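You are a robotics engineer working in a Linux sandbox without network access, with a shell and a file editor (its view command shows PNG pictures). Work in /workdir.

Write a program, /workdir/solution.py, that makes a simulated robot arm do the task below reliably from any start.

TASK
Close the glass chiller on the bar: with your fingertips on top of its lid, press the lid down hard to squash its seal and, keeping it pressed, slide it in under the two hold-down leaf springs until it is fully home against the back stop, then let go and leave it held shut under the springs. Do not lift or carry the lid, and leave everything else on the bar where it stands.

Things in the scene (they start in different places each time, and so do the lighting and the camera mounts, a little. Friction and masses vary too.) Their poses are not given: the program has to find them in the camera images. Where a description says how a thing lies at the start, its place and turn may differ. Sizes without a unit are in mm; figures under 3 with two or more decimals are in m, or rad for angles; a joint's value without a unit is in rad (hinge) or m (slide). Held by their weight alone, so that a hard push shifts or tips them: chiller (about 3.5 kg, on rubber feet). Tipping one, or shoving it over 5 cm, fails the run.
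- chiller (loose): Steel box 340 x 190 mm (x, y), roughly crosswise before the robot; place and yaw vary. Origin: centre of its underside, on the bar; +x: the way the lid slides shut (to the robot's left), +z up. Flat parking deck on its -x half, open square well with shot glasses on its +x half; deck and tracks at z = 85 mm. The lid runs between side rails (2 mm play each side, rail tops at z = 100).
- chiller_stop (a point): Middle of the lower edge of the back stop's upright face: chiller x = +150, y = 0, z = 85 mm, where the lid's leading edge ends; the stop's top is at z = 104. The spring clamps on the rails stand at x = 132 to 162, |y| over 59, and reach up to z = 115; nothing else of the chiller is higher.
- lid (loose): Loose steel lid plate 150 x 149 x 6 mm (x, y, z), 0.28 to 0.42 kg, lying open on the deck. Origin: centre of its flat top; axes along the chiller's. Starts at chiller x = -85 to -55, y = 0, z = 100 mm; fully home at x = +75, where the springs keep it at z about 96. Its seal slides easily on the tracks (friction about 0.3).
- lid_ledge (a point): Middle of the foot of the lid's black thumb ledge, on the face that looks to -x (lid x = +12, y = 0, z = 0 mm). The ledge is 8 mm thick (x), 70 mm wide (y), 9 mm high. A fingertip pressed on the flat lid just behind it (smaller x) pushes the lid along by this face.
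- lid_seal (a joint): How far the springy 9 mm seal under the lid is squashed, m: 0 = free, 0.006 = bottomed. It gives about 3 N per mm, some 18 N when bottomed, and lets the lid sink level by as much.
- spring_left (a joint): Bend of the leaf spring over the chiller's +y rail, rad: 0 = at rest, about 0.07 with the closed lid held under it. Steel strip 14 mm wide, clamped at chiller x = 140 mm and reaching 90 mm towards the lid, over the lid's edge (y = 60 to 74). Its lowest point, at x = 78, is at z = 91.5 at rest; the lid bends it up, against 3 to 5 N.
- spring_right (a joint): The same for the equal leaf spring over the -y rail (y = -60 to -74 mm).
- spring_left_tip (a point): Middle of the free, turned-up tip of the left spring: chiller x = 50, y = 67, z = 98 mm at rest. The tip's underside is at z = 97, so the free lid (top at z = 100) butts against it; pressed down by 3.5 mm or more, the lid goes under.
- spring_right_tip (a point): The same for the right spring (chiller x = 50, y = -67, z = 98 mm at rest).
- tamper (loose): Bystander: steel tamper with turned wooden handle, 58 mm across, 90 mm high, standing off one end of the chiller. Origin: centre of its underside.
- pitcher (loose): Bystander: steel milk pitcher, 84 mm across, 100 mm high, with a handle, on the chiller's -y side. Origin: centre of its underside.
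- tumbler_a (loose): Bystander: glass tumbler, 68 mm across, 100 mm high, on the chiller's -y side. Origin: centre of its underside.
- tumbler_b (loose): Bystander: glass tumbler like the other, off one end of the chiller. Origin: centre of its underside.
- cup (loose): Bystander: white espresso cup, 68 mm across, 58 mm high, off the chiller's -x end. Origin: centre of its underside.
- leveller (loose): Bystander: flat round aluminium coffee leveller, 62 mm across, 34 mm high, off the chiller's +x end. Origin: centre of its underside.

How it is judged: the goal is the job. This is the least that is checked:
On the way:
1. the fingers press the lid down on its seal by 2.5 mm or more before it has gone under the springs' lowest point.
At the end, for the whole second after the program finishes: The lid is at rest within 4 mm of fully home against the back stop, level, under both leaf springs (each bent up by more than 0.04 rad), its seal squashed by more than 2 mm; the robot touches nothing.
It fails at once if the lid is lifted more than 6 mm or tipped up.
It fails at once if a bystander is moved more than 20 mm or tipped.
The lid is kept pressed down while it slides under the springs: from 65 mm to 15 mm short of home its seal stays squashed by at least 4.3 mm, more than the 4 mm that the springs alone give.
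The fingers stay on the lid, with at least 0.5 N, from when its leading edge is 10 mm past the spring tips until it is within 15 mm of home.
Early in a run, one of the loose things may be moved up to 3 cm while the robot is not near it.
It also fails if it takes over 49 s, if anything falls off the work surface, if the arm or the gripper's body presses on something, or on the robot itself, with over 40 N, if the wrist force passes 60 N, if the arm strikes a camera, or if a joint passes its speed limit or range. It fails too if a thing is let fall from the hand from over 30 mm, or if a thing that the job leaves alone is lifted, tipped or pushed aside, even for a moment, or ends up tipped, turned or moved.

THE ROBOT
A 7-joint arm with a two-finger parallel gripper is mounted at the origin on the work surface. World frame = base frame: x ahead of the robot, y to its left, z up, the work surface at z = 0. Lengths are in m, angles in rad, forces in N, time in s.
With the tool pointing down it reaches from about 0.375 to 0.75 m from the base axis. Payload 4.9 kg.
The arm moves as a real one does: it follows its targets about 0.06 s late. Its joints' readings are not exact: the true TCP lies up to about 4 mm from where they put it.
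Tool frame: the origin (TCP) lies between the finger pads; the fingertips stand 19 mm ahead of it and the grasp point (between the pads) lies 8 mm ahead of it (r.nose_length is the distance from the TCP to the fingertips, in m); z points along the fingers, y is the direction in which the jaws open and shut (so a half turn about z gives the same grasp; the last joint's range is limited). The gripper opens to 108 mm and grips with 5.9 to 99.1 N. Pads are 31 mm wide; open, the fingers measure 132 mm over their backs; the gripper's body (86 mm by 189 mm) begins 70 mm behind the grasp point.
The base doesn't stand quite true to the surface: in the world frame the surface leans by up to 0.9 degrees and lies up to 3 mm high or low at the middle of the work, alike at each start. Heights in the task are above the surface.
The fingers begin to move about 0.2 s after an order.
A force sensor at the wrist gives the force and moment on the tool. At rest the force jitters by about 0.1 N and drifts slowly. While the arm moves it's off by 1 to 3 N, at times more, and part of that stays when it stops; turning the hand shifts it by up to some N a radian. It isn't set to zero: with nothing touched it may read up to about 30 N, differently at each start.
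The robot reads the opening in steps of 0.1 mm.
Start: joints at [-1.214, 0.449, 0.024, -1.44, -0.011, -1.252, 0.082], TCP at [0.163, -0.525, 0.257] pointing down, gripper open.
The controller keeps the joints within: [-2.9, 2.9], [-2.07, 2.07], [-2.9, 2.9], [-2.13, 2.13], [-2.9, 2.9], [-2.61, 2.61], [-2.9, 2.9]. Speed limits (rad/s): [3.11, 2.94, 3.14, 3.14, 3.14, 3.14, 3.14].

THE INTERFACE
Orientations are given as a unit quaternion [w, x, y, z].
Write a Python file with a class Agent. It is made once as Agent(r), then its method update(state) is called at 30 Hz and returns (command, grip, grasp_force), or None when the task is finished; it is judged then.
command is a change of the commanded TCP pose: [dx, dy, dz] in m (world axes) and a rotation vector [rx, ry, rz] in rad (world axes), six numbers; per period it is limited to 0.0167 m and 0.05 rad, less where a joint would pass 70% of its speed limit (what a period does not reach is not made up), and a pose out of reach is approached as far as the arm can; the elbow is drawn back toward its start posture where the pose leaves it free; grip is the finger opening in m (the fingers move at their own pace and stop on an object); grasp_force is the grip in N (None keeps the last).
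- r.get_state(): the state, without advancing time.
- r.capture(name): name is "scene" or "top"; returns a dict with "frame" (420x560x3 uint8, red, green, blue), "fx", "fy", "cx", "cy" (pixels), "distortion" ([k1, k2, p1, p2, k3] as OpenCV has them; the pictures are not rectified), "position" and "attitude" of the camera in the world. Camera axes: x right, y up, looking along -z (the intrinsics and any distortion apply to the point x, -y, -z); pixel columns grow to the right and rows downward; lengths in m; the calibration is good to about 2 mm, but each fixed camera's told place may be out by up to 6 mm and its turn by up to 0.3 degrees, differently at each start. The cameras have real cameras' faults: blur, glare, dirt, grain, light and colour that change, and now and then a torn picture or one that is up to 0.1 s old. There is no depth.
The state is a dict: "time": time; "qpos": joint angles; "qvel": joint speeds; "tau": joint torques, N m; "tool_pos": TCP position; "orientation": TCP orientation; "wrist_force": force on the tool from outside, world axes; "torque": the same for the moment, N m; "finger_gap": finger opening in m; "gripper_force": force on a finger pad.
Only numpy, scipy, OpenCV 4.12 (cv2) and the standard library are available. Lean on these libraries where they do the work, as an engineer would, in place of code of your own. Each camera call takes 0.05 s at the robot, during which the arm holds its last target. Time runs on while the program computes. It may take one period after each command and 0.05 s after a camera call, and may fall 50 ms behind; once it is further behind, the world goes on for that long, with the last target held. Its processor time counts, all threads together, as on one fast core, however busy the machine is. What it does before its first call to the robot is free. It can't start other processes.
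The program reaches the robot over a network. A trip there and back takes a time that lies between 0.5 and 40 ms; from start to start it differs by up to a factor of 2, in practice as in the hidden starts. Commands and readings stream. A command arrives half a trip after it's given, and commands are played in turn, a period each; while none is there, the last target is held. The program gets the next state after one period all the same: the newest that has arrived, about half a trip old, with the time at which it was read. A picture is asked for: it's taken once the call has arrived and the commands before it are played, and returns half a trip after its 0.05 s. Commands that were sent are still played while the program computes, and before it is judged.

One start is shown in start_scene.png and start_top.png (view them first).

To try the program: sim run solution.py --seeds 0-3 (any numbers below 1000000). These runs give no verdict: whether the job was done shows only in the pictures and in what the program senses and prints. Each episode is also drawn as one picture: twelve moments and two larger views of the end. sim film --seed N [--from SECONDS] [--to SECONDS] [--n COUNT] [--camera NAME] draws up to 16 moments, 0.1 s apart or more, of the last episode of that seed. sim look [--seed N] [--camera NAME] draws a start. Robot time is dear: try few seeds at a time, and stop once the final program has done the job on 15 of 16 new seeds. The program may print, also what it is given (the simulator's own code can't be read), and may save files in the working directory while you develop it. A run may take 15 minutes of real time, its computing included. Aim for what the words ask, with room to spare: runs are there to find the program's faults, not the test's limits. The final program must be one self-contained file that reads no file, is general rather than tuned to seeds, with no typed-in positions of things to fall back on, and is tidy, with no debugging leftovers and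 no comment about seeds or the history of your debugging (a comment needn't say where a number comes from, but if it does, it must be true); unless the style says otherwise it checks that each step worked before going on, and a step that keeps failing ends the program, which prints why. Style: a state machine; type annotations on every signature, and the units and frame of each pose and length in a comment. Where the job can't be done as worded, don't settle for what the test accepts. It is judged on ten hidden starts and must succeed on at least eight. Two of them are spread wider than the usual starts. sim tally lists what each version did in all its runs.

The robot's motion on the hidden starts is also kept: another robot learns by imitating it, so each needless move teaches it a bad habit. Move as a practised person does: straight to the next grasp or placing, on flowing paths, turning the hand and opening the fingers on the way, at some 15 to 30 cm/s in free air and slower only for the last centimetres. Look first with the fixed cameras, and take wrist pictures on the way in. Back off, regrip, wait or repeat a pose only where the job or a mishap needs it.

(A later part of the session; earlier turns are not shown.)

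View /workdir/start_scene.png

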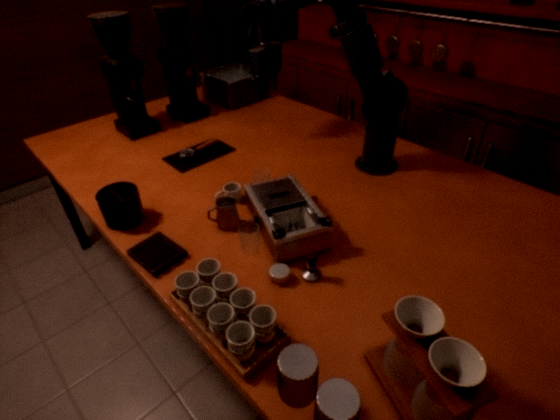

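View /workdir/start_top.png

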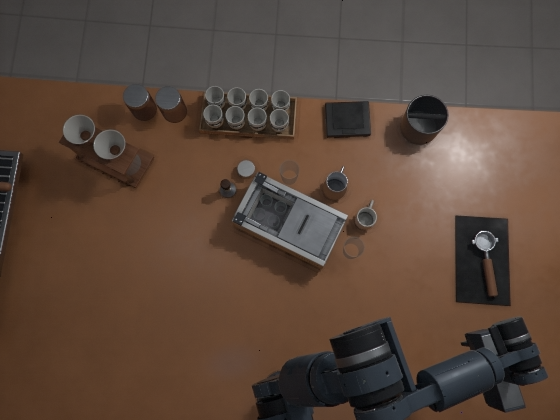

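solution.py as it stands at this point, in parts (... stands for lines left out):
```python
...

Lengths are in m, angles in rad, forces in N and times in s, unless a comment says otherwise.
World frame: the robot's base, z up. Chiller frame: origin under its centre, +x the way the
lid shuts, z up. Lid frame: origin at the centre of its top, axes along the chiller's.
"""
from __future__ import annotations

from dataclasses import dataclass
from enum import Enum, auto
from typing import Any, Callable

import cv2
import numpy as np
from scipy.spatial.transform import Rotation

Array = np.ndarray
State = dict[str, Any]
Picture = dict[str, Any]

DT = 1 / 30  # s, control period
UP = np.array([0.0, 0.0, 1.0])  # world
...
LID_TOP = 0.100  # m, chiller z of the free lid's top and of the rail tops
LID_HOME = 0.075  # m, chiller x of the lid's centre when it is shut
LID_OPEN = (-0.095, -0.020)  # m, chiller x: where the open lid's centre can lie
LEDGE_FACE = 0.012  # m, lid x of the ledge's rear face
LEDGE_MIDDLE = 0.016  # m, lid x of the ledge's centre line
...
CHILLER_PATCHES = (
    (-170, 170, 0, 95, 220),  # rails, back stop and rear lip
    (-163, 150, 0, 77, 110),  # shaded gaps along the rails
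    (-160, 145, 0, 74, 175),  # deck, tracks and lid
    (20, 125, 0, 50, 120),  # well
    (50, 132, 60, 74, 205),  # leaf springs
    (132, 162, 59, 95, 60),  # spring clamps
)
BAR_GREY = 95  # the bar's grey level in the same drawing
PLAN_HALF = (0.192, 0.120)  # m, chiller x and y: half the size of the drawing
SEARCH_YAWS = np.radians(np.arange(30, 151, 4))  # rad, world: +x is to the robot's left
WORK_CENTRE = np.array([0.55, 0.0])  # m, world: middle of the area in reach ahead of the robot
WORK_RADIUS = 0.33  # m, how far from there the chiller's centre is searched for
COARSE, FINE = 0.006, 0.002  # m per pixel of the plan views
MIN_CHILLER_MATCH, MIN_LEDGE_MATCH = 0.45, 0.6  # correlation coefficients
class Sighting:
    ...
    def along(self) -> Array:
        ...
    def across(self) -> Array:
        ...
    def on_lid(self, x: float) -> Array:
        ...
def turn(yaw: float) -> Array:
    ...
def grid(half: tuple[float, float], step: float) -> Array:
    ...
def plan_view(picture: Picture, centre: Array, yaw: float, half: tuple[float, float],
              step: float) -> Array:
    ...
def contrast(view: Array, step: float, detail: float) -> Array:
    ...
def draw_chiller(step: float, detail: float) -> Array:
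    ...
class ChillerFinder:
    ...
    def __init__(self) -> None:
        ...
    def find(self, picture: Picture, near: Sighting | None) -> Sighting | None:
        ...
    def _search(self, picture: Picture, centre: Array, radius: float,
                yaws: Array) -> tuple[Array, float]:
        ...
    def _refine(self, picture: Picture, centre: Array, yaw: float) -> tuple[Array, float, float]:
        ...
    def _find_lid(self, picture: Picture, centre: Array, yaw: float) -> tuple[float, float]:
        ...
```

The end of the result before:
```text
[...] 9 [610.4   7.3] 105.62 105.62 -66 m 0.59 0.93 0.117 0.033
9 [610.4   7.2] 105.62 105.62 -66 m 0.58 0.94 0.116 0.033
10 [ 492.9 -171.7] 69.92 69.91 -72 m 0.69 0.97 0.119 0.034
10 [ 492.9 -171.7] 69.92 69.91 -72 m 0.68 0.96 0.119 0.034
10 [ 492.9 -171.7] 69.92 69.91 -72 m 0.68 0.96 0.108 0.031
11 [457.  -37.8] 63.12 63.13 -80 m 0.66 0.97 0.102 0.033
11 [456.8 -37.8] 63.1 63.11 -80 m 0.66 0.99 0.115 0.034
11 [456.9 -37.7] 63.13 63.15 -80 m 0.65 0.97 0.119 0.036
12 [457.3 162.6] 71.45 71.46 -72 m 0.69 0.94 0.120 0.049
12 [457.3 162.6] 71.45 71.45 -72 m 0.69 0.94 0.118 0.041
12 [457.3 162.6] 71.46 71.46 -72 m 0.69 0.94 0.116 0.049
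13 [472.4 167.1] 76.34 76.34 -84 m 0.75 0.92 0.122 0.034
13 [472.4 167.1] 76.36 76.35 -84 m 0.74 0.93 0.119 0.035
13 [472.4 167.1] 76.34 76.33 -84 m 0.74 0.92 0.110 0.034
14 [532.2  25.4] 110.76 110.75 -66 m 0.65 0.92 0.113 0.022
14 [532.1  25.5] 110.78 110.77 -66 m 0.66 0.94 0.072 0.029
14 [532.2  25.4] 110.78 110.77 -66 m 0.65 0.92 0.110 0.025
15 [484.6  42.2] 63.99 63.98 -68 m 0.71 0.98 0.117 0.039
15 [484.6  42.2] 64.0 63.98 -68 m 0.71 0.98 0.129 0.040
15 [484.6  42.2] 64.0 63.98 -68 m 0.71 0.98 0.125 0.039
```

```bash
cd /workdir; cp solution.py vision_part.py; cat > motion_part.py <<'E'


# ---------------------------------------------------------------------------- motion

LANDING_X = LEDGE_FACE - 0.0155 - 0.018  # m, lid x of the TCP: half a pad and a margin behind
HOVER = 0.016  # m, fingertips above the lid's expected top where the slow descent begins
RECHECK_DISTANCE = 0.16  # m from the landing point: the arm does not yet hide the chiller
CRUISE, ACCELERATION = 0.28, 0.6  # m/s and m/s^2 in free air
TOUCH_SPEED, SLIDE_SPEED, SEAT_SPEED = 0.025, 0.08, 0.02  # m/s
GRIP_FORCE = 15.0  # N, holds the empty fingers together

TOUCH_FORCE = 4.0  # N, upward force that means contact
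PRESS_FORCE = 26.0  # N, well beyond the 18 N that bottoms the seal
SEAT_FORCE = 10.0  # N on top of the sliding drag: the lid is against something
MAX_FORCE = 48.0  # N, give up beyond this
PRESS_GAIN, SIDE_GAIN = 0.0005, 0.0004  # m/s per N of force error
MAX_LOOKS = 8


class Phase(Enum):
    LOOK = auto()
    APPROACH = auto()
    TOUCH = auto()
    PRESS = auto()
    SLIDE = auto()
    RELEASE = auto()
    RETREAT = auto()
    DONE = auto()


class StepFailed(Exception):
    """A step did not work; the message says why."""


class Path:
    """A cubic Bezier curve (m, world) run along at a limited speed and acceleration."""

    def __init__(self, controls: list[Array], speed: float, end_speed: float) -> None:
        self.points = BPoly(np.array(controls)[:, None, :], [0, 1])(np.linspace(0, 1, 200))
        steps = np.linalg.norm(np.diff(self.points, axis=0), axis=1)
        self.lengths = np.append(0.0, np.cumsum(steps))  # m along the curve
        self.covered = 0.0  # m
        self.speed, self.end_speed = speed, end_speed  # m/s

    @property
    def remaining(self) -> float:
        """Length (m) still to go."""
        return float(self.lengths[-1] - self.covered)

    def advance(self) -> Array:
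        """Move on by one period and give the new position (m, world)."""
        braking = np.sqrt(self.end_speed ** 2 + ACCELERATION * self.remaining)
        self.speed = min(CRUISE, self.speed + ACCELERATION * DT, braking)
        self.covered = min(self.covered + self.speed * DT, self.lengths[-1])
        return np.array([np.interp(self.covered, self.lengths, axis) for axis in self.points.T])


class Agent:
    def __init__(self, r: Any) -> None:
        self.robot = r
        self.finder = ChillerFinder()
        self.phase = Phase.LOOK
        self.since = 0.0
        self.handlers: dict[Phase, Callable[[State], Phase]] = {
            Phase.LOOK: self._look, Phase.APPROACH: self._approach, Phase.TOUCH: self._touch,
            Phase.PRESS: self._press, Phase.SLIDE: self._slide, Phase.RELEASE: self._release,
            Phase.RETREAT: self._retreat}
        self.target = None
        self.looks = 0
        self.rechecked = False
        self.zero = np.zeros(3)
        self.readings = deque(maxlen=6)
        self.speed = 0.0
        self.drag = []

    def update(self, state: State):
        if self.target is None:
            self.target = state["tool_pos"].copy()
            self.attitude = Rotation.from_quat(state["orientation"], scalar_first=True)
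            self.velocity = np.zeros(3)
        position, attitude = self.target.copy(), self.attitude
        self.readings.append(state["wrist_force"])
        self.force = state["wrist_force"] - self.zero
        try:
            phase = self.handlers[self.phase](state)
        except StepFailed as e:
            print(e)
            return None
        if phase is not self.phase:
            self.phase, self.since = phase, state["time"]
        if phase is Phase.DONE:
            return None
        self.velocity = (self.target - position) / DT
        command = np.append(self.target - position, (self.attitude * attitude.inv()).as_rotvec())
        return command, 0.0, GRIP_FORCE

    def _look(self, state):
        self.seen = self.finder.find(self.robot.capture("top"), None)
        if self.seen is None:
            raise StepFailed("no")
        self._plan_approach()
        return Phase.APPROACH

    def _plan_approach(self):
        goal = self.seen.on_lid(LANDING_X) + (self.robot.nose_length + HOVER) * UP
        distance = np.linalg.norm(goal - self.target)
        speed = np.linalg.norm(self.velocity)
        crest = goal + 0.08 * UP
        heading = self.velocity if speed > 0.01 else crest - self.target
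        lead = self.target + heading / np.linalg.norm(heading) * distance / 3
        self.path = Path([self.target, lead, crest, goal], speed, TOUCH_SPEED)
        self.facing = Rotation.from_matrix(np.column_stack([-self.seen.along, self.seen.across, -UP]))

    def _approach(self, state):
        if not self.rechecked and np.linalg.norm((self.seen.on_lid(LANDING_X) - self.target)[:2]) < RECHECK_DISTANCE:
            self.rechecked = True
            seen = self.finder.find(self.robot.capture("top"), self.seen)
            print(self.seen, seen)
            if seen is not None:
                self.seen = seen
                self._plan_approach()
        before = self.path.remaining
        self.target = self.path.advance()
        share = min(1.0, (before - self.path.remaining) / max(before - 0.03, 1e-6))
        self.attitude = (self.facing * self.attitude.inv()) ** share * self.attitude
        if self.path.remaining > 0:
            return Phase.APPROACH
        self.zero = np.mean(self.readings, axis=0)
        return Phase.TOUCH

    def _touch(self, state):
        self.target = self.target - TOUCH_SPEED * DT * UP
        if self.force[2] > TOUCH_FORCE:
            return Phase.PRESS
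        if state["time"] - self.since > 1.6:
            raise StepFailed("no lid")
        return Phase.TOUCH

    def _hold_down(self):
        self.target = self.target + DT * (PRESS_GAIN * (self.force[2] - PRESS_FORCE) * UP
                                          + SIDE_GAIN * (self.force @ self.seen.across) * self.seen.across)
        if np.linalg.norm(self.force) > MAX_FORCE:
            raise StepFailed("force")

    def _press(self, state):
        self._hold_down()
        if self.force[2] > PRESS_FORCE - 3:
            self.start = state["tool_pos"].copy()
            return Phase.SLIDE
        if state["time"] - self.since > 5:
            raise StepFailed("no press")
        return Phase.PRESS

    def _slide(self, state):
        self._hold_down()
        left = LID_HOME - self.seen.lid_x - (state["tool_pos"] - self.start) @ self.seen.along
        self.speed = min(SLIDE_SPEED, self.speed + 0.3 * DT, np.sqrt(SEAT_SPEED ** 2 + 0.3 * max(left - 0.010, 0)))
        self.target = self.target + self.speed * DT * self.seen.along
        push = -self.force @ self.seen.along
        if push > 26 or left < -0.04:
            print('left', left, push)
            return Phase.RELEASE
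        return Phase.SLIDE

    def _release(self, state):
        push = -self.force @ self.seen.along
        self.target = self.target + DT * (0.012 * UP - 0.0006 * max(push, 0) * self.seen.along)
        if state["time"] - self.since > 1.2:
            a = self.seen.along
            p = self.target
            self.path = Path([p, p + 0.05 * UP, p + 0.09 * UP - 0.05 * a, p + 0.1 * UP - 0.2 * a], 0.012, 0.01)
            return Phase.RETREAT
        return Phase.RELEASE

    def _retreat(self, state):
        self.target = self.path.advance()
        return Phase.RETREAT if self.path.remaining > 0 else Phase.DONE
E
sed -i 's/^from dataclasses/from collections import deque\nfrom dataclasses/; s/^from scipy.spatial/from scipy.interpolate import BPoly\nfrom scipy.spatial/' vision_part.py
cat > log_part.py <<'E'


import pickle, time as _t
_Agent = Agent
class _R:
    def __init__(s, r): s.r = r; s.nose_length = r.nose_length; s.pics = []
    def capture(s, n):
        c = s.r.capture(n); s.pics.append(c); return c
    def get_state(s): return s.r.get_state()
class Agent(_Agent):
    def __init__(s, r):
        s._r = _R(r); super().__init__(s._r); s._log = []
    def update(s, st):
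        out = super().update(st)
        s._log.append(dict(st, phase=s.phase.name, target=s.target.copy(), f=st['wrist_force'] - s.zero, seen=None if getattr(s,'seen',None) is None else (s.seen.centre, s.seen.yaw, s.seen.lid_x)))
        if out is None:
            n = _t.time_ns(); s._r.capture('top'); s._r.capture('scene')
            pickle.dump((s._log, s._r.pics), open(f'/workdir/data/r{n}.pkl', 'wb')); print('LOG', n)
        return out
E
cat > go.sh <<'E'
cat vision_part.py motion_part.py > solution.py; cat solution.py log_part.py > dev.py
sim run dev.py --seeds $1 | tee run.log
python3 - <<'P'
import re,os
for b in re.split(r'(?=^seed )',open('run.log').read(),flags=re.M):
    m=re.search(r'seed (\d+):.*?LOG (\d+)',b,re.S)
    if m: os.rename(f'data/r{m[2]}.pkl',f'data/run{m[1]}.pkl')
P
E
cat > show.py <<'E'
import pickle,sys,numpy as np
L,P=pickle.load(open(f'data/run{sys.argv[1]}.pkl','rb'));k=int(sys.argv[2]) if len(sys.argv)>2 else 1
c,y,lx=L[-1]['seen'];M=np.array([[np.cos(y),np.sin(y),0],[-np.sin(y),np.cos(y),0],[0,0,1]]);o=np.append(c,0)
np.set_printoptions(precision=1,suppress=True,floatmode='fixed',linewidth=200)
print('lid',lx)
for i,l in enumerate(L):
    if i%k==0:print('%.2f %-8s'%(l['time'],l['phase']),M@(l['tool_pos']-o)*1e3,M@(l['target']-l['tool_pos'])*1e3,M@l['f'],'%.1f'%(l['finger_gap']*1e3))
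E
bash go.sh 0; python3 show.py 0
```

```text
seed 0: ran (10.71 s)
  peaks (forces smoothed over 0.04 s; joint_speed as a share of its limit): {'wrist_N': 37.83, 'joint_speed': 0.33}
  printed:
    Sighting(centre=array([ 0.52038291, -0.07053878]), yaw=np.float64(1.086836300325121), lid_x=-0.0615) Sighting(centre=array([ 0.52023754, -0.07089253]), yaw=np.float64(1.0857385724089175), lid_x=-0.0615)
    left 6.877354815273962e-05 27.168718000030324
    LOG 1799220846405072428
seed 0 drawn, picture: /workdir/pics/film_17_0.png
1 run
lid -0.0615
0.00 APPROACH [-568.4  104.3  257.0] [0.0 0.0 0.0] [ 18.8   0.2 -28.1] 107.6
0.08 APPROACH [-568.4  104.3  257.0] [ 0.7 -0.1 -0.1] [ 18.6   0.2 -28.0] 107.6
0.12 APPROACH [-568.4  104.3  257.0] [ 1.9 -0.4 -0.2] [ 18.8   0.2 -28.0] 107.6
0.15 APPROACH [-568.2  104.3  256.9] [ 3.7 -0.8 -0.3] [ 18.5   0.4 -27.8] 107.6
0.18 APPROACH [-567.6  104.1  256.7] [ 5.7 -1.2 -0.3] [ 18.5   0.9 -27.3] 107.6
0.22 APPROACH [-566.3  103.9  256.4] [ 7.6 -1.7 -0.3] [ 18.3   1.2 -28.1] 107.6
0.25 APPROACH [-564.2  103.6  256.0] [ 9.4 -2.2 -0.2] [ 18.3   0.3 -28.2] 107.6
0.28 APPROACH [-561.2  103.1  255.7] [11.0 -2.7 -0.3] [ 16.9  -0.7 -28.3] 106.0
0.32 APPROACH [-557.5  102.4  255.4] [12.5 -3.1 -0.4] [ 18.4   0.8 -26.8] 103.0
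0.35 APPROACH [-553.2  101.5  255.1] [14.0 -3.4 -0.6] [ 20.1   1.5 -26.7] 99.3
0.38 APPROACH [-548.3  100.4  254.8] [15.6 -3.8 -0.9] [ 17.6   2.1 -26.4] 95.3
0.42 APPROACH [-542.7   99.2  254.4] [17.1 -4.1 -1.1] [ 17.3   1.7 -27.8] 91.1
0.45 APPROACH [-536.5   97.8  253.9] [18.7 -4.4 -1.4] [ 18.6  -0.1 -26.6] 86.8
0.48 APPROACH [-529.6   96.3  253.3] [20.3 -4.7 -1.6] [ 17.9  -0.3 -27.2] 82.5
0.52 APPROACH [-522.1   94.7  252.7] [21.9 -5.1 -1.8] [ 18.5   0.5 -29.0] 78.0
0.55 APPROACH [-514.0   93.0  252.0] [22.9 -5.3 -1.9] [ 18.7   0.9 -30.1] 73.7
0.58 APPROACH [-505.2   91.1  251.3] [23.2 -5.3 -2.0] [ 17.0   2.9 -29.3] 69.3
0.62 APPROACH [-496.0   89.1  250.5] [23.0 -5.3 -2.2] [ 18.7   1.9 -29.1] 64.8
0.65 APPROACH [-486.6   87.1  249.7] [22.7 -5.2 -2.3] [ 20.4   1.6 -28.0] 60.5
0.68 APPROACH [-477.3   85.0  249.0] [22.4 -5.1 -2.5] [ 18.5   2.6 -27.5] 56.1
0.72 APPROACH [-468.0   82.9  248.2] [22.2 -5.0 -2.6] [ 16.9   0.7 -28.0] 51.6
0.75 APPROACH [-458.8   80.9  247.4] [22.1 -4.9 -2.8] [ 16.0   1.7 -26.7] 47.3
0.78 APPROACH [-449.6   78.9  246.6] [22.0 -4.8 -2.9] [ 17.8   1.5 -27.6] 42.8
0.82 APPROACH [-440.5   76.9  245.6] [22.0 -4.8 -3.0] [ 17.5   2.1 -27.1] 38.4
0.85 APPROACH [-431.4   74.9  244.7] [22.0 -4.8 -3.0] [ 17.3  -1.3 -27.7] 34.1
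0.88 APPROACH [-422.3   73.0  243.7] [22.0 -4.8 -3.1] [ 17.3   0.4 -29.1] 29.6
0.92 APPROACH [-413.3   71.1  242.7] [22.0 -4.8 -3.1] [ 17.8  -0.2 -30.2] 25.3
0.95 APPROACH [-404.2   69.1  241.7] [22.0 -4.8 -3.2] [ 17.2  -0.1 -29.4] 20.9
0.98 APPROACH [-395.1   67.2  240.6] [22.0 -4.8 -3.3] [ 17.1   0.4 -29.8] 16.4
1.02 APPROACH [-386.1   65.2  239.5] [21.9 -4.8 -3.4] [ 20.2  -1.8 -28.3] 12.1
1.05 APPROACH [-377.0   63.3  238.4] [21.9 -4.8 -3.4] [ 19.3  -0.3 -27.3] 7.7
1.08 APPROACH [-368.0   61.4  237.3] [21.9 -4.8 -3.5] [ 20.6   0.7 -27.1] 3.9
1.12 APPROACH [-359.0   59.5  236.1] [22.0 -4.9 -3.6] [ 19.3   0.9 -27.9] 1.9
1.15 APPROACH [-350.0   57.6  234.9] [22.1 -5.0 -3.7] [ 19.5  -1.3 -28.0] 1.0
1.18 APPROACH [-341.1   55.7  233.7] [22.1 -5.0 -3.8] [ 18.3  -1.4 -27.8] 0.4
1.22 APPROACH [-332.0   53.8  232.4] [22.1 -5.1 -3.9] [ 20.2  -1.7 -29.5] 0.4
1.25 APPROACH [-323.0   51.9  231.1] [22.1 -5.0 -4.0] [ 18.8  -0.0 -28.0] 0.4
1.28 APPROACH [-313.8   49.9  229.8] [22.0 -5.0 -4.1] [ 18.4   1.0 -27.6] 0.4
1.32 APPROACH [-304.8   48.0  228.4] [21.9 -5.0 -4.3] [ 17.8   1.1 -29.0] 0.4
1.35 APPROACH [-295.7   46.0  227.1] [21.9 -5.0 -4.5] [ 20.1   0.9 -30.6] 0.4
1.38 APPROACH [-286.7   44.0  225.8] [21.8 -4.9 -4.9] [ 21.4  -0.6 -27.5] 0.4
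1.42 APPROACH [-277.7   42.1  224.5] [21.8 -4.9 -5.2] [ 18.5  -0.1 -29.8] 0.4
1.45 APPROACH [-268.7   40.1  223.0] [21.8 -4.9 -5.6] [ 17.1  -1.6 -28.1] 0.4
1.48 APPROACH [-259.8   38.2  221.5] [21.8 -4.8 -5.8] [ 19.9  -1.2 -26.9] 0.4
1.52 APPROACH [-250.8   36.2  219.8] [21.8 -4.8 -5.8] [ 20.9  -1.0 -28.5] 0.4
1.60 APPROACH [-234.0   33.0  216.4] [14.1 -3.5 -3.6] [ 20.0  -0.4 -27.8] 0.4
1.63 APPROACH [-230.1   32.1  215.6] [19.2 -4.6 -3.9] [ 16.5  -0.6 -26.3] 0.4
1.67 APPROACH [-224.4   30.8  214.5] [22.6 -5.3 -3.9] [ 15.8  -2.4 -27.5] 0.4
1.70 APPROACH [-216.7   29.4  213.3] [24.0 -5.8 -3.6] [ 17.5  -0.7 -28.3] 0.4
1.73 APPROACH [-207.8   27.6  212.2] [24.1 -6.0 -3.4] [ 20.0  -1.5 -28.2] 0.4
1.77 APPROACH [-198.2   25.7  211.1] [23.6 -6.0 -3.4] [ 20.8   0.8 -29.3] 0.4
1.80 APPROACH [-188.6   23.6  210.1] [23.0 -5.9 -3.7] [ 19.3   0.5 -28.6] 0.4
1.83 APPROACH [-179.0   21.5  209.1] [22.3 -5.7 -4.2] [ 19.4  -1.1 -27.8] 0.4
1.87 APPROACH [-169.7   19.5  208.0] [21.3 -5.4 -4.7] [ 19.1  -2.6 -27.6] 0.4
1.90 APPROACH [-160.6   17.5  206.7] [20.2 -5.2 -5.4] [ 19.2  -2.3 -27.7] 0.4
1.93 APPROACH [-151.8   15.6  205.2] [19.0 -4.9 -6.1] [ 20.2  -3.0 -27.1] 0.4
1.97 APPROACH [-143.4   13.8  203.4] [17.8 -4.6 -6.9] [ 18.7  -3.6 -28.1] 0.4
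2.00 APPROACH [-135.5   12.1  201.3] [16.5 -4.3 -7.7] [ 19.2  -1.9 -27.2] 0.4
2.03 APPROACH [-128.1   10.5  198.9] [15.2 -4.1 -8.6] [ 20.8  -2.7 -27.3] 0.4
2.07 APPROACH [-121.1    9.0  196.2] [13.8 -3.8 -9.4] [ 18.8  -2.4 -28.1] 0.4
2.10 APPROACH [-114.7    7.6  193.1] [ 12.2  -3.4 -10.3] [ 19.3  -1.2 -26.3] 0.4
2.13 APPROACH [-108.8    6.3  189.6] [ 10.6  -3.1 -11.0] [ 19.2  -0.8 -26.6] 0.4
2.17 APPROACH [-103.3    5.2  185.8] [  8.7  -2.7 -11.5] [ 19.2  -0.9 -28.5] 0.4
2.20 APPROACH [-98.5   4.1 181.7] [  6.9  -2.3 -11.8] [ 18.3  -0.5 -27.7] 0.4
2.23 APPROACH [-94.5   3.0 177.6] [  5.2  -1.6 -12.0] [ 20.3  -1.4 -27.3] 0.4
2.27 APPROACH [-91.2   2.0 173.2] [  3.8  -1.1 -12.0] [ 20.3  -1.4 -26.9] 0.4
2.30 APPROACH [-88.7   1.4 168.7] [  2.6  -0.8 -11.6] [ 20.6  -1.2 -27.0] 0.4
2.33 APPROACH [-86.7   1.0 164.3] [  1.7  -0.6 -10.9] [ 21.1  -1.3 -27.9] 0.4
2.37 APPROACH [-85.4   0.8 159.9] [  1.1  -0.6 -10.0] [ 19.1  -1.0 -28.8] 0.4
2.40 APPROACH [-84.5   0.7 155.7] [ 0.8 -0.5 -9.1] [ 19.0  -1.8 -29.3] 0.4
2.43 APPROACH [-83.9   0.6 151.9] [ 0.5 -0.5 -8.1] [ 19.5  -1.9 -29.6] 0.4
2.47 APPROACH [-83.6   0.5 148.4] [ 0.4 -0.5 -7.2] [ 19.3  -1.4 -28.5] 0.4
2.50 APPROACH [-83.5   0.4 145.2] [ 0.4 -0.4 -6.2] [ 18.5  -1.2 -28.9] 0.4
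2.53 APPROACH [-83.5   0.3 142.5] [ 0.4 -0.3 -5.3] [ 17.7  -0.0 -28.2] 0.4
2.57 APPROACH [-83.5   0.2 140.2] [ 0.5 -0.2 -4.5] [ 18.5  -1.8 -28.1] 0.4
2.60 TOUCH    [-83.6   0.1 138.2] [ 0.6 -0.1 -3.2] [-0.6 -0.3 -0.0] 0.4
2.63 TOUCH    [-83.7   0.1 136.6] [ 0.7 -0.1 -2.4] [-0.0 -0.3 -0.0] 0.4
2.67 TOUCH    [-83.8   0.1 135.5] [ 0.8 -0.1 -2.2] [ 0.1 -0.2 -0.1] 0.4
2.70 TOUCH    [-83.8   0.0 134.8] [ 0.8 -0.0 -2.3] [ 0.4  0.1 -0.0] 0.4
2.73 TOUCH    [-83.7  -0.1 134.2] [ 0.7  0.1 -2.5] [ 0.5 -0.3 -0.1] 0.4
2.77 TOUCH    [-83.6  -0.3 133.6] [ 0.6  0.3 -2.8] [ 1.0 -0.4  0.1] 0.4
2.80 TOUCH    [-83.5  -0.4 133.0] [ 0.5  0.4 -3.0] [ 0.3 -0.7  0.2] 0.4
2.83 TOUCH    [-83.4  -0.5 132.3] [ 0.4  0.5 -3.1] [ 0.5 -0.3  0.7] 0.4
2.87 TOUCH    [-83.4  -0.5 131.5] [ 0.4  0.5 -3.1] [-0.3 -0.4  0.8] 0.4
2.90 TOUCH    [-83.3  -0.4 130.6] [ 0.3  0.4 -3.1] [-0.1 -0.8  0.9] 0.4
2.93 TOUCH    [-83.3  -0.4 129.7] [ 0.3  0.4 -3.0] [ 0.5 -0.3  0.7] 0.4
2.97 TOUCH    [-83.3  -0.3 128.7] [ 0.3  0.3 -2.9] [ 0.5 -0.4  1.1] 0.4
3.00 TOUCH    [-83.2  -0.3 127.8] [ 0.2  0.3 -2.8] [-0.9 -0.4  0.8] 0.4
3.03 TOUCH    [-83.2  -0.2 126.9] [ 0.2  0.2 -2.7] [-0.1 -0.8  1.2] 0.4
3.07 TOUCH    [-83.2  -0.2 126.0] [ 0.2  0.2 -2.7] [ 0.5 -0.2  0.6] 0.4
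3.10 TOUCH    [-83.2  -0.2 125.1] [ 0.2  0.2 -2.6] [ 0.9 -0.4  0.8] 0.4
3.13 TOUCH    [-83.2  -0.2 124.2] [ 0.2  0.2 -2.6] [ 0.1 -0.2  0.5] 0.4
3.17 TOUCH    [-83.2  -0.2 123.4] [ 0.2  0.2 -2.5] [-0.1  0.0  0.1] 0.4
3.20 TOUCH    [-83.2  -0.2 122.5] [ 0.2  0.2 -2.5] [-0.3 -0.3  0.6] 0.4
3.23 TOUCH    [-83.2  -0.2 121.7] [ 0.2  0.2 -2.5] [-0.1 -0.7  0.3] 0.4
3.27 TOUCH    [-83.2  -0.2 120.9] [ 0.2  0.2 -2.5] [ 0.3 -0.1  3.7] 0.4
3.30 PRESS    [-83.2  -0.2 120.1] [ 0.2  0.2 -2.6] [0.2 0.5 5.4] 0.4
3.33 PRESS    [-83.2  -0.2 119.4] [ 0.2  0.2 -2.2] [0.2 0.9 7.3] 0.4
3.37 PRESS    [-83.2  -0.2 118.7] [ 0.2  0.2 -1.8] [-0.0  1.3  9.4] 0.4
3.40 PRESS    [-83.2  -0.2 118.2] [ 0.2  0.2 -1.5] [ 0.3  1.6 11.0] 0.4
3.43 PRESS    [-83.2  -0.2 117.8] [ 0.2  0.3 -1.4] [ 0.6  1.9 11.9] 0.4
3.47 PRESS    [-83.2  -0.2 117.7] [ 0.2  0.3 -1.5] [ 0.6  2.3 12.2] 0.4
3.50 PRESS    [-83.2  -0.2 117.5] [ 0.2  0.3 -1.6] [ 0.7  2.3 12.6] 0.4
3.53 PRESS    [-83.2  -0.2 117.4] [ 0.2  0.3 -1.7] [ 0.8  2.4 12.9] 0.4
3.57 PRESS    [-83.2  -0.2 117.3] [ 0.2  0.4 -1.8] [ 0.3  2.4 13.5] 0.4
3.60 PRESS    [-83.2  -0.2 117.2] [ 0.2  0.4 -1.8] [ 0.5  2.8 13.6] 0.4
3.63 PRESS    [-83.2  -0.2 117.0] [ 0.2  0.4 -1.9] [ 0.3  2.7 13.8] 0.4
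3.67 PRESS    [-83.2  -0.2 116.8] [ 0.2  0.5 -1.9] [ 0.4  2.5 14.6] 0.4
3.70 PRESS    [-83.2  -0.2 116.7] [ 0.2  0.5 -1.9] [ 0.4  2.5 15.3] 0.4
3.73 PRESS    [-83.2  -0.2 116.5] [ 0.2  0.5 -1.9] [ 0.5  2.5 15.6] 0.4
3.77 PRESS    [-83.2  -0.2 116.4] [ 0.2  0.6 -1.9] [ 0.5  2.5 16.2] 0.4
3.80 PRESS    [-83.2  -0.2 116.2] [ 0.2  0.6 -2.0] [ 0.5  2.4 16.6] 0.4
3.83 PRESS    [-83.2  -0.2 116.1] [ 0.2  0.6 -2.0] [ 0.4  2.4 17.0] 0.4
3.87 PRESS    [-83.2  -0.2 116.0] [ 0.2  0.7 -2.0] [ 0.5  2.4 17.2] 0.4
3.90 PRESS    [-83.2  -0.2 115.9] [ 0.2  0.7 -2.0] [ 0.3  2.4 17.4] 0.4
3.93 PRESS    [-83.2  -0.2 115.7] [ 0.2  0.7 -2.1] [ 0.5  2.8 17.6] 0.4
3.97 PRESS    [-83.2  -0.2 115.6] [ 0.2  0.8 -2.1] [ 0.4  2.6 18.1] 0.4
4.00 PRESS    [-83.2  -0.2 115.5] [ 0.2  0.8 -2.1] [ 0.5  3.0 18.5] 0.4
4.03 PRESS    [-83.2  -0.2 115.4] [ 0.2  0.8 -2.1] [ 0.7  3.2 21.7] 0.4
4.07 SLIDE    [-83.2  -0.2 115.4] [ 0.2  0.9 -2.1] [ 0.9  3.2 23.8] 0.4
4.10 SLIDE    [-83.2  -0.2 115.4] [ 0.6  0.9 -2.1] [ 0.6  3.3 23.2] 0.4
4.13 SLIDE    [-83.2  -0.1 115.4] [ 1.2  1.0 -2.2] [ 0.1  3.0 22.5] 0.4
4.17 SLIDE    [-83.2  -0.1 115.4] [ 2.2  1.0 -2.3] [-1.5  2.7 22.3] 0.4
4.20 SLIDE    [-83.1  -0.1 115.4] [ 3.5  1.0 -2.3] [-5.6  1.0 24.1] 0.4
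4.23 SLIDE    [-83.0  -0.1 115.4] [ 5.0  1.0 -2.3] [-7.4  0.1 25.8] 0.4
4.27 SLIDE    [-82.6  -0.1 115.4] [ 6.6  1.0 -2.3] [-7.9 -0.1 25.6] 0.4
4.30 SLIDE    [-81.5  -0.2 115.4] [ 7.8  1.1 -2.3] [-7.4  0.1 24.7] 0.4
4.33 SLIDE    [-79.8  -0.3 115.4] [ 8.8  1.2 -2.3] [-7.2  0.7 24.1] 0.4
4.37 SLIDE    [-77.6  -0.5 115.4] [ 9.3  1.4 -2.4] [-7.0  0.7 23.1] 0.4
4.40 SLIDE    [-75.2  -0.6 115.4] [ 9.5  1.5 -2.4] [-6.5  0.7 23.6] 0.4
4.43 SLIDE    [-72.6  -0.6 115.3] [ 9.6  1.5 -2.4] [-6.6  0.4 24.0] 0.4
4.47 SLIDE    [-69.8  -0.7 115.3] [ 9.5  1.6 -2.4] [-5.7  0.2 23.5] 0.4
4.50 SLIDE    [-67.1  -0.7 115.3] [ 9.4  1.6 -2.4] [-6.4 -0.4 24.2] 0.4
4.53 SLIDE    [-64.3  -0.7 115.3] [ 9.3  1.6 -2.4] [-5.4 -0.4 24.4] 0.4
4.57 SLIDE    [-61.6  -0.7 115.3] [ 9.2  1.6 -2.4] [-6.0 -0.8 24.5] 0.4
4.60 SLIDE    [-58.8  -0.8 115.2] [ 9.2  1.6 -2.4] [-5.9 -0.7 25.1] 0.4
4.63 SLIDE    [-56.2  -0.8 115.2] [ 9.2  1.6 -2.4] [-6.0 -0.9 24.8] 0.4
4.67 SLIDE    [-53.5  -0.8 115.2] [ 9.1  1.6 -2.4] [-7.5 -1.0 24.5] 0.4
4.70 SLIDE    [-50.8  -0.8 115.2] [ 9.1  1.6 -2.4] [-7.6 -0.5 25.4] 0.4
4.73 SLIDE    [-48.1  -0.8 115.2] [ 9.1  1.6 -2.4] [-6.8 -1.1 25.9] 0.4
4.77 SLIDE    [-45.5  -0.8 115.2] [ 9.1  1.6 -2.4] [-8.2 -0.1 25.3] 0.4
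4.80 SLIDE    [-42.8  -0.8 115.1] [ 9.1  1.6 -2.4] [-7.1 -0.2 24.2] 0.4
4.83 SLIDE    [-40.1  -0.8 115.1] [ 9.1  1.6 -2.4] [-6.6 -0.6 24.3] 0.4
4.87 SLIDE    [-37.5  -0.8 115.1] [ 9.1  1.6 -2.4] [-6.8 -1.0 25.2] 0.4
4.90 SLIDE    [-34.8  -0.8 115.1] [ 9.1  1.6 -2.4] [-6.9 -1.1 25.5] 0.4
4.93 SLIDE    [-32.1  -0.9 115.1] [ 9.1  1.6 -2.4] [-5.8 -0.7 25.1] 0.4
4.97 SLIDE    [-29.8  -0.8 115.1] [ 9.4  1.6 -2.4] [-9.5 -1.0 24.9] 0.4
5.00 SLIDE    [-27.5  -0.8 115.0] [ 9.8  1.5 -2.4] [-10.7  -1.5  25.1] 0.4
5.03 SLIDE    [-25.2  -0.8 115.0] [10.2  1.5 -2.4] [-11.4  -1.0  24.6] 0.4
5.07 SLIDE    [-22.9  -0.7 115.0] [10.5  1.5 -2.4] [-12.5  -1.0  23.9] 0.4
5.10 SLIDE    [-20.5  -0.7 115.0] [10.8  1.5 -2.5] [-13.2   0.6  24.2] 0.4
5.13 SLIDE    [-18.3  -0.7 115.0] [11.3  1.4 -2.5] [-14.5   0.2  24.1] 0.4
5.17 SLIDE    [-15.7  -0.7 114.9] [11.4  1.5 -2.5] [-15.3  -0.5  25.3] 0.4
5.20 SLIDE    [-13.1  -0.8 114.9] [11.4  1.5 -2.5] [-13.8  -1.1  25.2] 0.4
5.23 SLIDE    [-10.3  -0.8 114.9] [11.3  1.5 -2.5] [-13.4  -1.1  25.6] 0.4
5.27 SLIDE    [ -7.6  -0.8 114.9] [11.2  1.5 -2.4] [-13.4  -1.6  25.5] 0.4
5.30 SLIDE    [ -4.8  -0.8 114.9] [11.2  1.5 -2.4] [-12.7  -1.2  25.0] 0.4
5.33 SLIDE    [ -2.1  -0.9 114.9] [11.1  1.5 -2.4] [-12.6  -0.5  24.8] 0.4
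5.37 SLIDE    [  0.6  -0.9 114.8] [11.1  1.5 -2.4] [-12.7  -0.1  25.6] 0.4
5.40 SLIDE    [  3.2  -0.9 114.8] [11.1  1.5 -2.4] [-12.2   0.7  24.3] 0.4
5.43 SLIDE    [  5.9  -0.9 114.8] [11.1  1.6 -2.4] [-12.5  -0.2  25.2] 0.4
5.47 SLIDE    [  8.6  -0.9 114.8] [11.1  1.6 -2.4] [-13.0   0.1  25.5] 0.4
5.50 SLIDE    [ 11.2  -0.9 114.8] [11.1  1.6 -2.4] [-13.5   0.0  25.5] 0.4
5.53 SLIDE    [ 13.9  -0.9 114.8] [11.1  1.6 -2.4] [-12.6  -0.8  25.8] 0.4
5.57 SLIDE    [ 16.6  -0.9 114.7] [11.1  1.6 -2.4] [-13.3  -0.2  25.7] 0.4
5.60 SLIDE    [ 19.2  -0.9 114.7] [11.1  1.6 -2.4] [-12.4  -0.1  25.3] 0.4
5.63 SLIDE    [ 21.9  -0.9 114.7] [11.1  1.6 -2.4] [-12.3   0.7  24.6] 0.4
5.67 SLIDE    [ 24.6  -0.9 114.7] [11.0  1.6 -2.4] [-11.8  -1.1  25.5] 0.4
5.70 SLIDE    [ 27.3  -0.9 114.7] [10.7  1.6 -2.4] [-12.7  -0.6  25.4] 0.4
5.73 SLIDE    [ 29.9  -0.9 114.6] [10.3  1.5 -2.4] [-12.3  -1.5  26.0] 0.4
5.77 SLIDE    [ 32.4  -1.0 114.6] [ 9.8  1.5 -2.4] [-12.3  -1.3  25.2] 0.4
5.80 SLIDE    [ 34.9  -1.0 114.6] [ 9.2  1.5 -2.3] [-11.9  -1.0  25.4] 0.4
5.83 SLIDE    [ 37.1  -1.0 114.6] [ 8.5  1.5 -2.3] [-12.2  -1.0  25.1] 0.4
5.87 SLIDE    [ 39.1  -1.0 114.6] [ 7.9  1.5 -2.3] [-12.3  -1.0  25.6] 0.4
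5.90 SLIDE    [ 40.8  -1.0 114.6] [ 7.3  1.5 -2.3] [-12.5  -0.9  26.3] 0.4
5.93 SLIDE    [ 42.3  -1.0 114.6] [ 6.6  1.5 -2.3] [-10.8  -1.0  26.2] 0.4
5.97 SLIDE    [ 43.6  -1.0 114.5] [ 6.0  1.5 -2.3] [-11.0  -1.1  26.3] 0.4
6.00 SLIDE    [ 44.7  -1.0 114.5] [ 5.6  1.5 -2.3] [-10.4  -0.7  25.9] 0.4
6.03 SLIDE    [ 45.5  -1.1 114.5] [ 5.5  1.5 -2.3] [-11.0  -0.4  25.1] 0.4
6.07 SLIDE    [ 46.1  -1.1 114.5] [ 5.5  1.6 -2.3] [-10.7  -0.1  25.0] 0.4
6.10 SLIDE    [ 46.7  -1.1 114.5] [ 5.6  1.6 -2.3] [-10.6  -0.2  24.6] 0.4
6.13 SLIDE    [ 47.3  -1.1 114.5] [ 5.7  1.6 -2.4] [-11.4   0.1  24.4] 0.4
6.17 SLIDE    [ 47.9  -1.1 114.5] [ 5.8  1.6 -2.4] [-11.5   0.1  25.0] 0.4
6.20 SLIDE    [ 48.5  -1.1 114.5] [ 5.8  1.6 -2.4] [-11.4  -0.1  25.1] 0.4
6.23 SLIDE    [ 49.1  -1.1 114.5] [ 5.9  1.6 -2.4] [-11.8   0.1  25.1] 0.4
6.27 SLIDE    [ 49.7  -1.1 114.5] [ 5.9  1.6 -2.4] [-12.0   0.2  25.0] 0.4
6.30 SLIDE    [ 50.4  -1.1 114.5] [ 5.9  1.6 -2.4] [-12.0   0.1  25.1] 0.4
6.33 SLIDE    [ 51.1  -1.1 114.5] [ 5.9  1.6 -2.4] [-11.8   0.1  25.6] 0.4
6.37 SLIDE    [ 51.7  -1.2 114.5] [ 5.9  1.7 -2.4] [-11.7  -0.1  25.2] 0.4
6.40 SLIDE    [ 52.4  -1.2 114.5] [ 5.9  1.7 -2.4] [-11.5  -0.1  24.9] 0.4
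6.43 SLIDE    [ 52.8  -1.2 114.5] [ 6.2  1.7 -2.5] [-16.6  -0.7  25.0] 0.4
6.47 SLIDE    [ 52.8  -1.2 114.5] [ 6.8  1.7 -2.4] [-18.5  -1.4  26.2] 0.4
6.50 SLIDE    [ 52.9  -1.2 114.5] [ 7.4  1.6 -2.4] [-20.5  -1.6  26.7] 0.4
6.53 SLIDE    [ 53.0  -1.2 114.5] [ 7.9  1.6 -2.4] [-22.5  -1.7  26.9] 0.4
6.57 SLIDE    [ 53.1  -1.2 114.5] [ 8.5  1.6 -2.4] [-23.5  -1.7  26.5] 0.4
6.60 SLIDE    [ 53.1  -1.2 114.5] [ 9.2  1.6 -2.4] [-25.5  -1.9  26.9] 0.4
6.63 RELEASE  [ 53.2  -1.2 114.5] [ 9.7  1.6 -2.4] [-27.2  -1.7  27.2] 0.4
6.67 RELEASE  [ 53.3  -1.2 114.5] [ 9.1  1.6 -2.0] [-27.3  -1.7  27.2] 0.4
6.70 RELEASE  [ 53.7  -1.2 114.5] [ 8.2  1.6 -1.6] [-24.7  -1.4  27.6] 0.4
6.73 RELEASE  [ 54.0  -1.2 114.5] [ 7.5  1.6 -1.2] [-21.9  -0.3  23.7] 0.4
6.77 RELEASE  [ 54.0  -1.2 114.5] [ 7.0  1.6 -0.8] [-22.1  -1.2  23.0] 0.4
6.80 RELEASE  [ 54.2  -1.2 114.6] [ 6.5  1.6 -0.5] [-17.9  -2.0  17.4] 0.4
6.83 RELEASE  [ 54.8  -1.1 114.7] [ 5.6  1.5 -0.1] [-11.9  -2.5  12.6] 0.4
6.87 RELEASE  [ 55.7  -0.9 114.7] [4.5 1.3 0.2] [-8.2 -2.1 10.3] 0.4
6.90 RELEASE  [ 56.5  -0.7 114.8] [3.7 1.1 0.5] [-6.9 -2.0  8.9] 0.4
6.93 RELEASE  [ 57.0  -0.6 115.0] [3.1 0.9 0.7] [-5.9 -1.9  7.6] 0.4
6.97 RELEASE  [ 57.3  -0.5 115.2] [2.6 0.9 0.9] [-5.3 -1.7  6.3] 0.4
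7.00 RELEASE  [ 57.5  -0.4 115.4] [2.3 0.8 1.1] [-3.8 -2.1  5.3] 0.4
7.03 RELEASE  [ 57.6  -0.3 115.6] [2.1 0.7 1.3] [-3.2 -2.5  4.2] 0.4
7.07 RELEASE  [ 57.8  -0.2 115.9] [1.9 0.5 1.4] [-2.1 -1.5  3.2] 0.4
7.10 RELEASE  [ 58.2   0.1 116.2] [1.6 0.3 1.5] [-0.6 -1.0  2.1] 0.4
7.13 RELEASE  [ 58.5   0.4 116.6] [ 1.2 -0.0  1.5] [0.0 0.2 1.1] 0.4
7.17 RELEASE  [ 58.9   0.6 116.9] [ 0.8 -0.3  1.6] [0.7 0.1 1.3] 0.4
7.20 RELEASE  [ 59.2   0.7 117.4] [ 0.5 -0.4  1.5] [0.2 0.0 0.5] 0.4
7.23 RELEASE  [ 59.4   0.7 117.9] [ 0.3 -0.4  1.4] [0.8 0.0 0.3] 0.4
7.27 RELEASE  [ 59.5   0.7 118.4] [ 0.2 -0.3  1.3] [0.3 0.2 0.3] 0.4
7.30 RELEASE  [ 59.6   0.6 118.9] [ 0.1 -0.3  1.2] [ 0.1 -0.3  0.3] 0.4
7.33 RELEASE  [ 59.6   0.6 119.5] [ 0.1 -0.2  1.0] [-0.0 -0.6  0.4] 0.4
7.37 RELEASE  [ 59.7   0.5 120.0] [ 0.0 -0.2  0.9] [ 0.3 -0.4  0.6] 0.4
7.40 RELEASE  [ 59.7   0.5 120.5] [ 0.0 -0.1  0.9] [ 0.2 -0.2  1.0] 0.4
7.43 RELEASE  [ 59.7   0.5 120.9] [-0.0 -0.1  0.8] [ 0.3 -0.1  0.5] 0.4
7.47 RELEASE  [ 59.7   0.4 121.4] [-0.0 -0.1  0.7] [ 0.2 -0.1  0.4] 0.4
7.50 RELEASE  [ 59.8   0.4 121.8] [-0.0 -0.1  0.7] [ 0.1 -0.3  0.6] 0.4
7.53 RELEASE  [ 59.8   0.4 122.3] [-0.0 -0.0  0.6] [ 0.5 -0.3  0.4] 0.4
7.57 RELEASE  [ 59.8   0.4 122.7] [-0.1 -0.0  0.6] [ 0.4 -0.4  0.3] 0.4
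7.60 RELEASE  [ 59.8   0.4 123.1] [-0.1 -0.0  0.6] [ 0.3 -0.3  0.3] 0.4
7.63 RELEASE  [ 59.8   0.4 123.5] [-0.1 -0.0  0.6] [ 0.1 -0.2  0.4] 0.4
7.67 RELEASE  [ 59.8   0.3 123.9] [-0.1  0.0  0.6] [ 0.2 -0.0  0.0] 0.4
7.70 RELEASE  [ 59.8   0.3 124.3] [-0.1  0.0  0.6] [ 0.3 -0.1  0.2] 0.4
7.73 RELEASE  [ 59.8   0.3 124.8] [-0.1  0.0  0.6] [0.5 0.0 0.5] 0.4
7.77 RELEASE  [ 59.8   0.3 125.2] [-0.1  0.0  0.5] [ 0.3 -0.1  0.5] 0.4
7.80 RELEASE  [ 59.8   0.3 125.6] [-0.1  0.0  0.5] [ 0.6 -0.3  0.5] 0.4
7.83 RETREAT  [ 59.8   0.3 126.0] [-0.1  0.0  0.5] [ 0.4 -0.2  0.6] 0.4
7.87 RETREAT  [ 59.8   0.3 126.4] [-0.1  0.0  1.2] [ 0.3 -0.4  0.8] 0.4
7.90 RETREAT  [ 59.8   0.3 126.8] [-0.1  0.0  2.5] [ 0.6 -0.1  0.5] 0.4
7.93 RETREAT  [ 59.7   0.4 127.4] [-0.2 -0.1  4.3] [1.0 0.1 0.3] 0.4
7.97 RETREAT  [ 59.6   0.6 128.6] [-0.3 -0.3  6.2] [ 0.1 -0.2 -0.2] 0.4
8.00 RETREAT  [ 59.4   0.8 130.4] [-0.7 -0.5  8.1] [-0.5  0.2 -0.5] 0.4
8.03 RETREAT  [ 59.3   1.0 132.9] [-1.5 -0.6  9.8] [-0.2 -0.3 -1.0] 0.4
8.07 RETREAT  [ 59.1   1.0 136.3] [-2.7 -0.7 11.3] [ 1.3  0.9 -0.5] 0.4
8.10 RETREAT  [ 58.6   1.0 140.4] [-4.2 -0.7 12.6] [ 0.7 -0.2  0.3] 0.4
8.13 RETREAT  [ 57.6   1.0 145.2] [-6.2 -0.6 13.5] [ 0.1  0.1 -0.3] 0.4
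8.17 RETREAT  [ 56.1   0.9 150.5] [-8.5 -0.6 14.1] [0.3 1.1 0.5] 0.4
8.20 RETREAT  [ 53.9   0.9 156.3] [-11.1  -0.5  14.4] [1.3 1.4 0.5] 0.4
8.23 RETREAT  [ 50.8   0.8 162.3] [-13.9  -0.5  14.4] [1.6 0.1 1.5] 0.4
8.27 RETREAT  [ 46.8   0.8 168.5] [-16.8  -0.4  14.0] [ 1.9 -1.0  0.1] 0.4
8.30 RETREAT  [ 41.6   0.7 174.7] [-19.3  -0.4  13.1] [ 1.4 -1.6  0.9] 0.4
8.33 RETREAT  [ 35.4   0.6 180.8] [-21.1  -0.2  11.7] [-0.9 -1.2  1.5] 0.4
8.37 RETREAT  [ 28.2   0.2 186.8] [-22.3   0.1   9.9] [-1.4 -0.3  1.0] 0.4
8.40 RETREAT  [ 20.3  -0.2 192.3] [-22.9   0.6   8.1] [ 0.2 -0.9  3.3] 0.4
8.43 RETREAT  [ 11.8  -0.5 197.2] [-23.2   0.9   6.5] [-1.4  0.5  1.5] 0.4
8.47 RETREAT  [  3.0  -0.7 201.5] [-23.2   1.0   5.3] [-0.9  1.0  1.2] 0.4
8.50 RETREAT  [ -6.0  -0.7 205.1] [-22.9   1.1   4.2] [0.1 0.0 1.2] 0.4
8.53 RETREAT  [-15.0  -0.7 208.3] [-22.2   1.1   3.3] [ 1.0  0.4 -0.0] 0.4
8.57 RETREAT  [-24.0  -0.7 211.1] [-21.3   1.1   2.5] [-0.3 -1.7 -0.8] 0.4
8.60 RETREAT  [-32.8  -0.7 213.5] [-20.4   1.1   1.8] [-0.9 -1.3 -0.0] 0.4
8.63 RETREAT  [-41.3  -0.7 215.6] [-19.4   1.1   1.2] [-2.3 -2.1 -0.7] 0.4
8.67 RETREAT  [-49.4  -0.7 217.4] [-18.4   1.1   0.8] [-1.5 -1.3 -0.6] 0.4
8.70 RETREAT  [-57.2  -0.7 218.9] [-17.5   1.1   0.4] [-1.9 -0.9  1.5] 0.4
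8.73 RETREAT  [-64.6  -0.7 220.3] [-16.7   1.1   0.1] [ 0.7 -1.5  2.0] 0.4
8.77 RETREAT  [-71.7  -0.7 221.4] [-15.8   1.1  -0.2] [ 0.8 -2.2  0.4] 0.4
8.80 RETREAT  [-78.5  -0.7 222.4] [-15.0   1.1  -0.4] [ 0.5 -0.9  0.1] 0.4
8.83 RETREAT  [-84.9  -0.7 223.3] [-14.1   1.1  -0.6] [-0.1  0.1 -0.7] 0.4
8.87 RETREAT  [-91.0  -0.7 224.1] [-13.3   1.0  -0.8] [-0.7  0.6 -0.8] 0.4
8.90 RETREAT  [-96.7  -0.7 224.8] [-12.4   1.0  -0.9] [-1.2 -0.9  0.3] 0.4
8.93 RETREAT  [-102.1   -0.7  225.4] [-11.6   1.0  -1.1] [-1.3  1.7  1.3] 0.4
8.97 RETREAT  [-107.2   -0.7  225.9] [-10.7   1.0  -1.2] [-2.1 -0.3  2.2] 0.4
9.00 RETREAT  [-111.9   -0.7  226.4] [-9.8  1.0 -1.3] [-1.4 -0.7  1.8] 0.4
9.03 RETREAT  [-116.3   -0.6  226.7] [-9.0  1.0 -1.3] [-1.3 -0.7  3.0] 0.4
9.07 RETREAT  [-120.3   -0.6  226.9] [-8.1  0.9 -1.3] [-1.3  0.2  1.0] 0.4
9.10 RETREAT  [-124.0   -0.4  227.0] [-7.3  0.8 -1.2] [-1.0  0.2  0.7] 0.4
9.13 RETREAT  [-127.4   -0.3  227.1] [-6.4  0.7 -1.0] [-0.6 -0.9  1.4] 0.4
9.17 RETREAT  [-130.4   -0.2  227.1] [-5.5  0.6 -0.9] [-0.4 -0.7  0.3] 0.4
9.20 RETREAT  [-133.0   -0.1  227.1] [-4.6  0.5 -0.8] [-1.0 -0.9  0.1] 0.4
9.23 RETREAT  [-135.2   -0.1  227.1] [-3.7  0.4 -0.7] [-0.2  0.0  0.2] 0.4
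9.27 RETREAT  [-137.2   -0.0  227.1] [-2.8  0.4 -0.7] [-0.1 -1.0  0.6] 0.4
9.30 DONE     [-138.7    0.0  227.1] [-1.6  0.3 -0.6] [-0.7 -0.3  0.1] 0.4
```

View /workdir/pics/film_17_0.png

```bash
cd /workdir; cat > pv.py <<'E'
import pickle,sys,numpy as np,cv2,v0
rows=[]
for s in sys.argv[1:]:
    L,P=pickle.load(open(f'data/run{s}.pkl','rb'));c,y,lx=L[-1]['seen']
    r=[v0.rect(p,(*c,y),.24,.14,.001)[::-1,:,::-1].copy() for p in (P[0],P[1],P[-2])]
    cv2.putText(r[0],s,(5,25),0,.8,(255,0,0),2);rows.append(np.hstack(r))
cv2.imwrite('pics/pv.png',np.vstack(rows))
E
python3 pv.py 0
```

View /workdir/pics/pv.png

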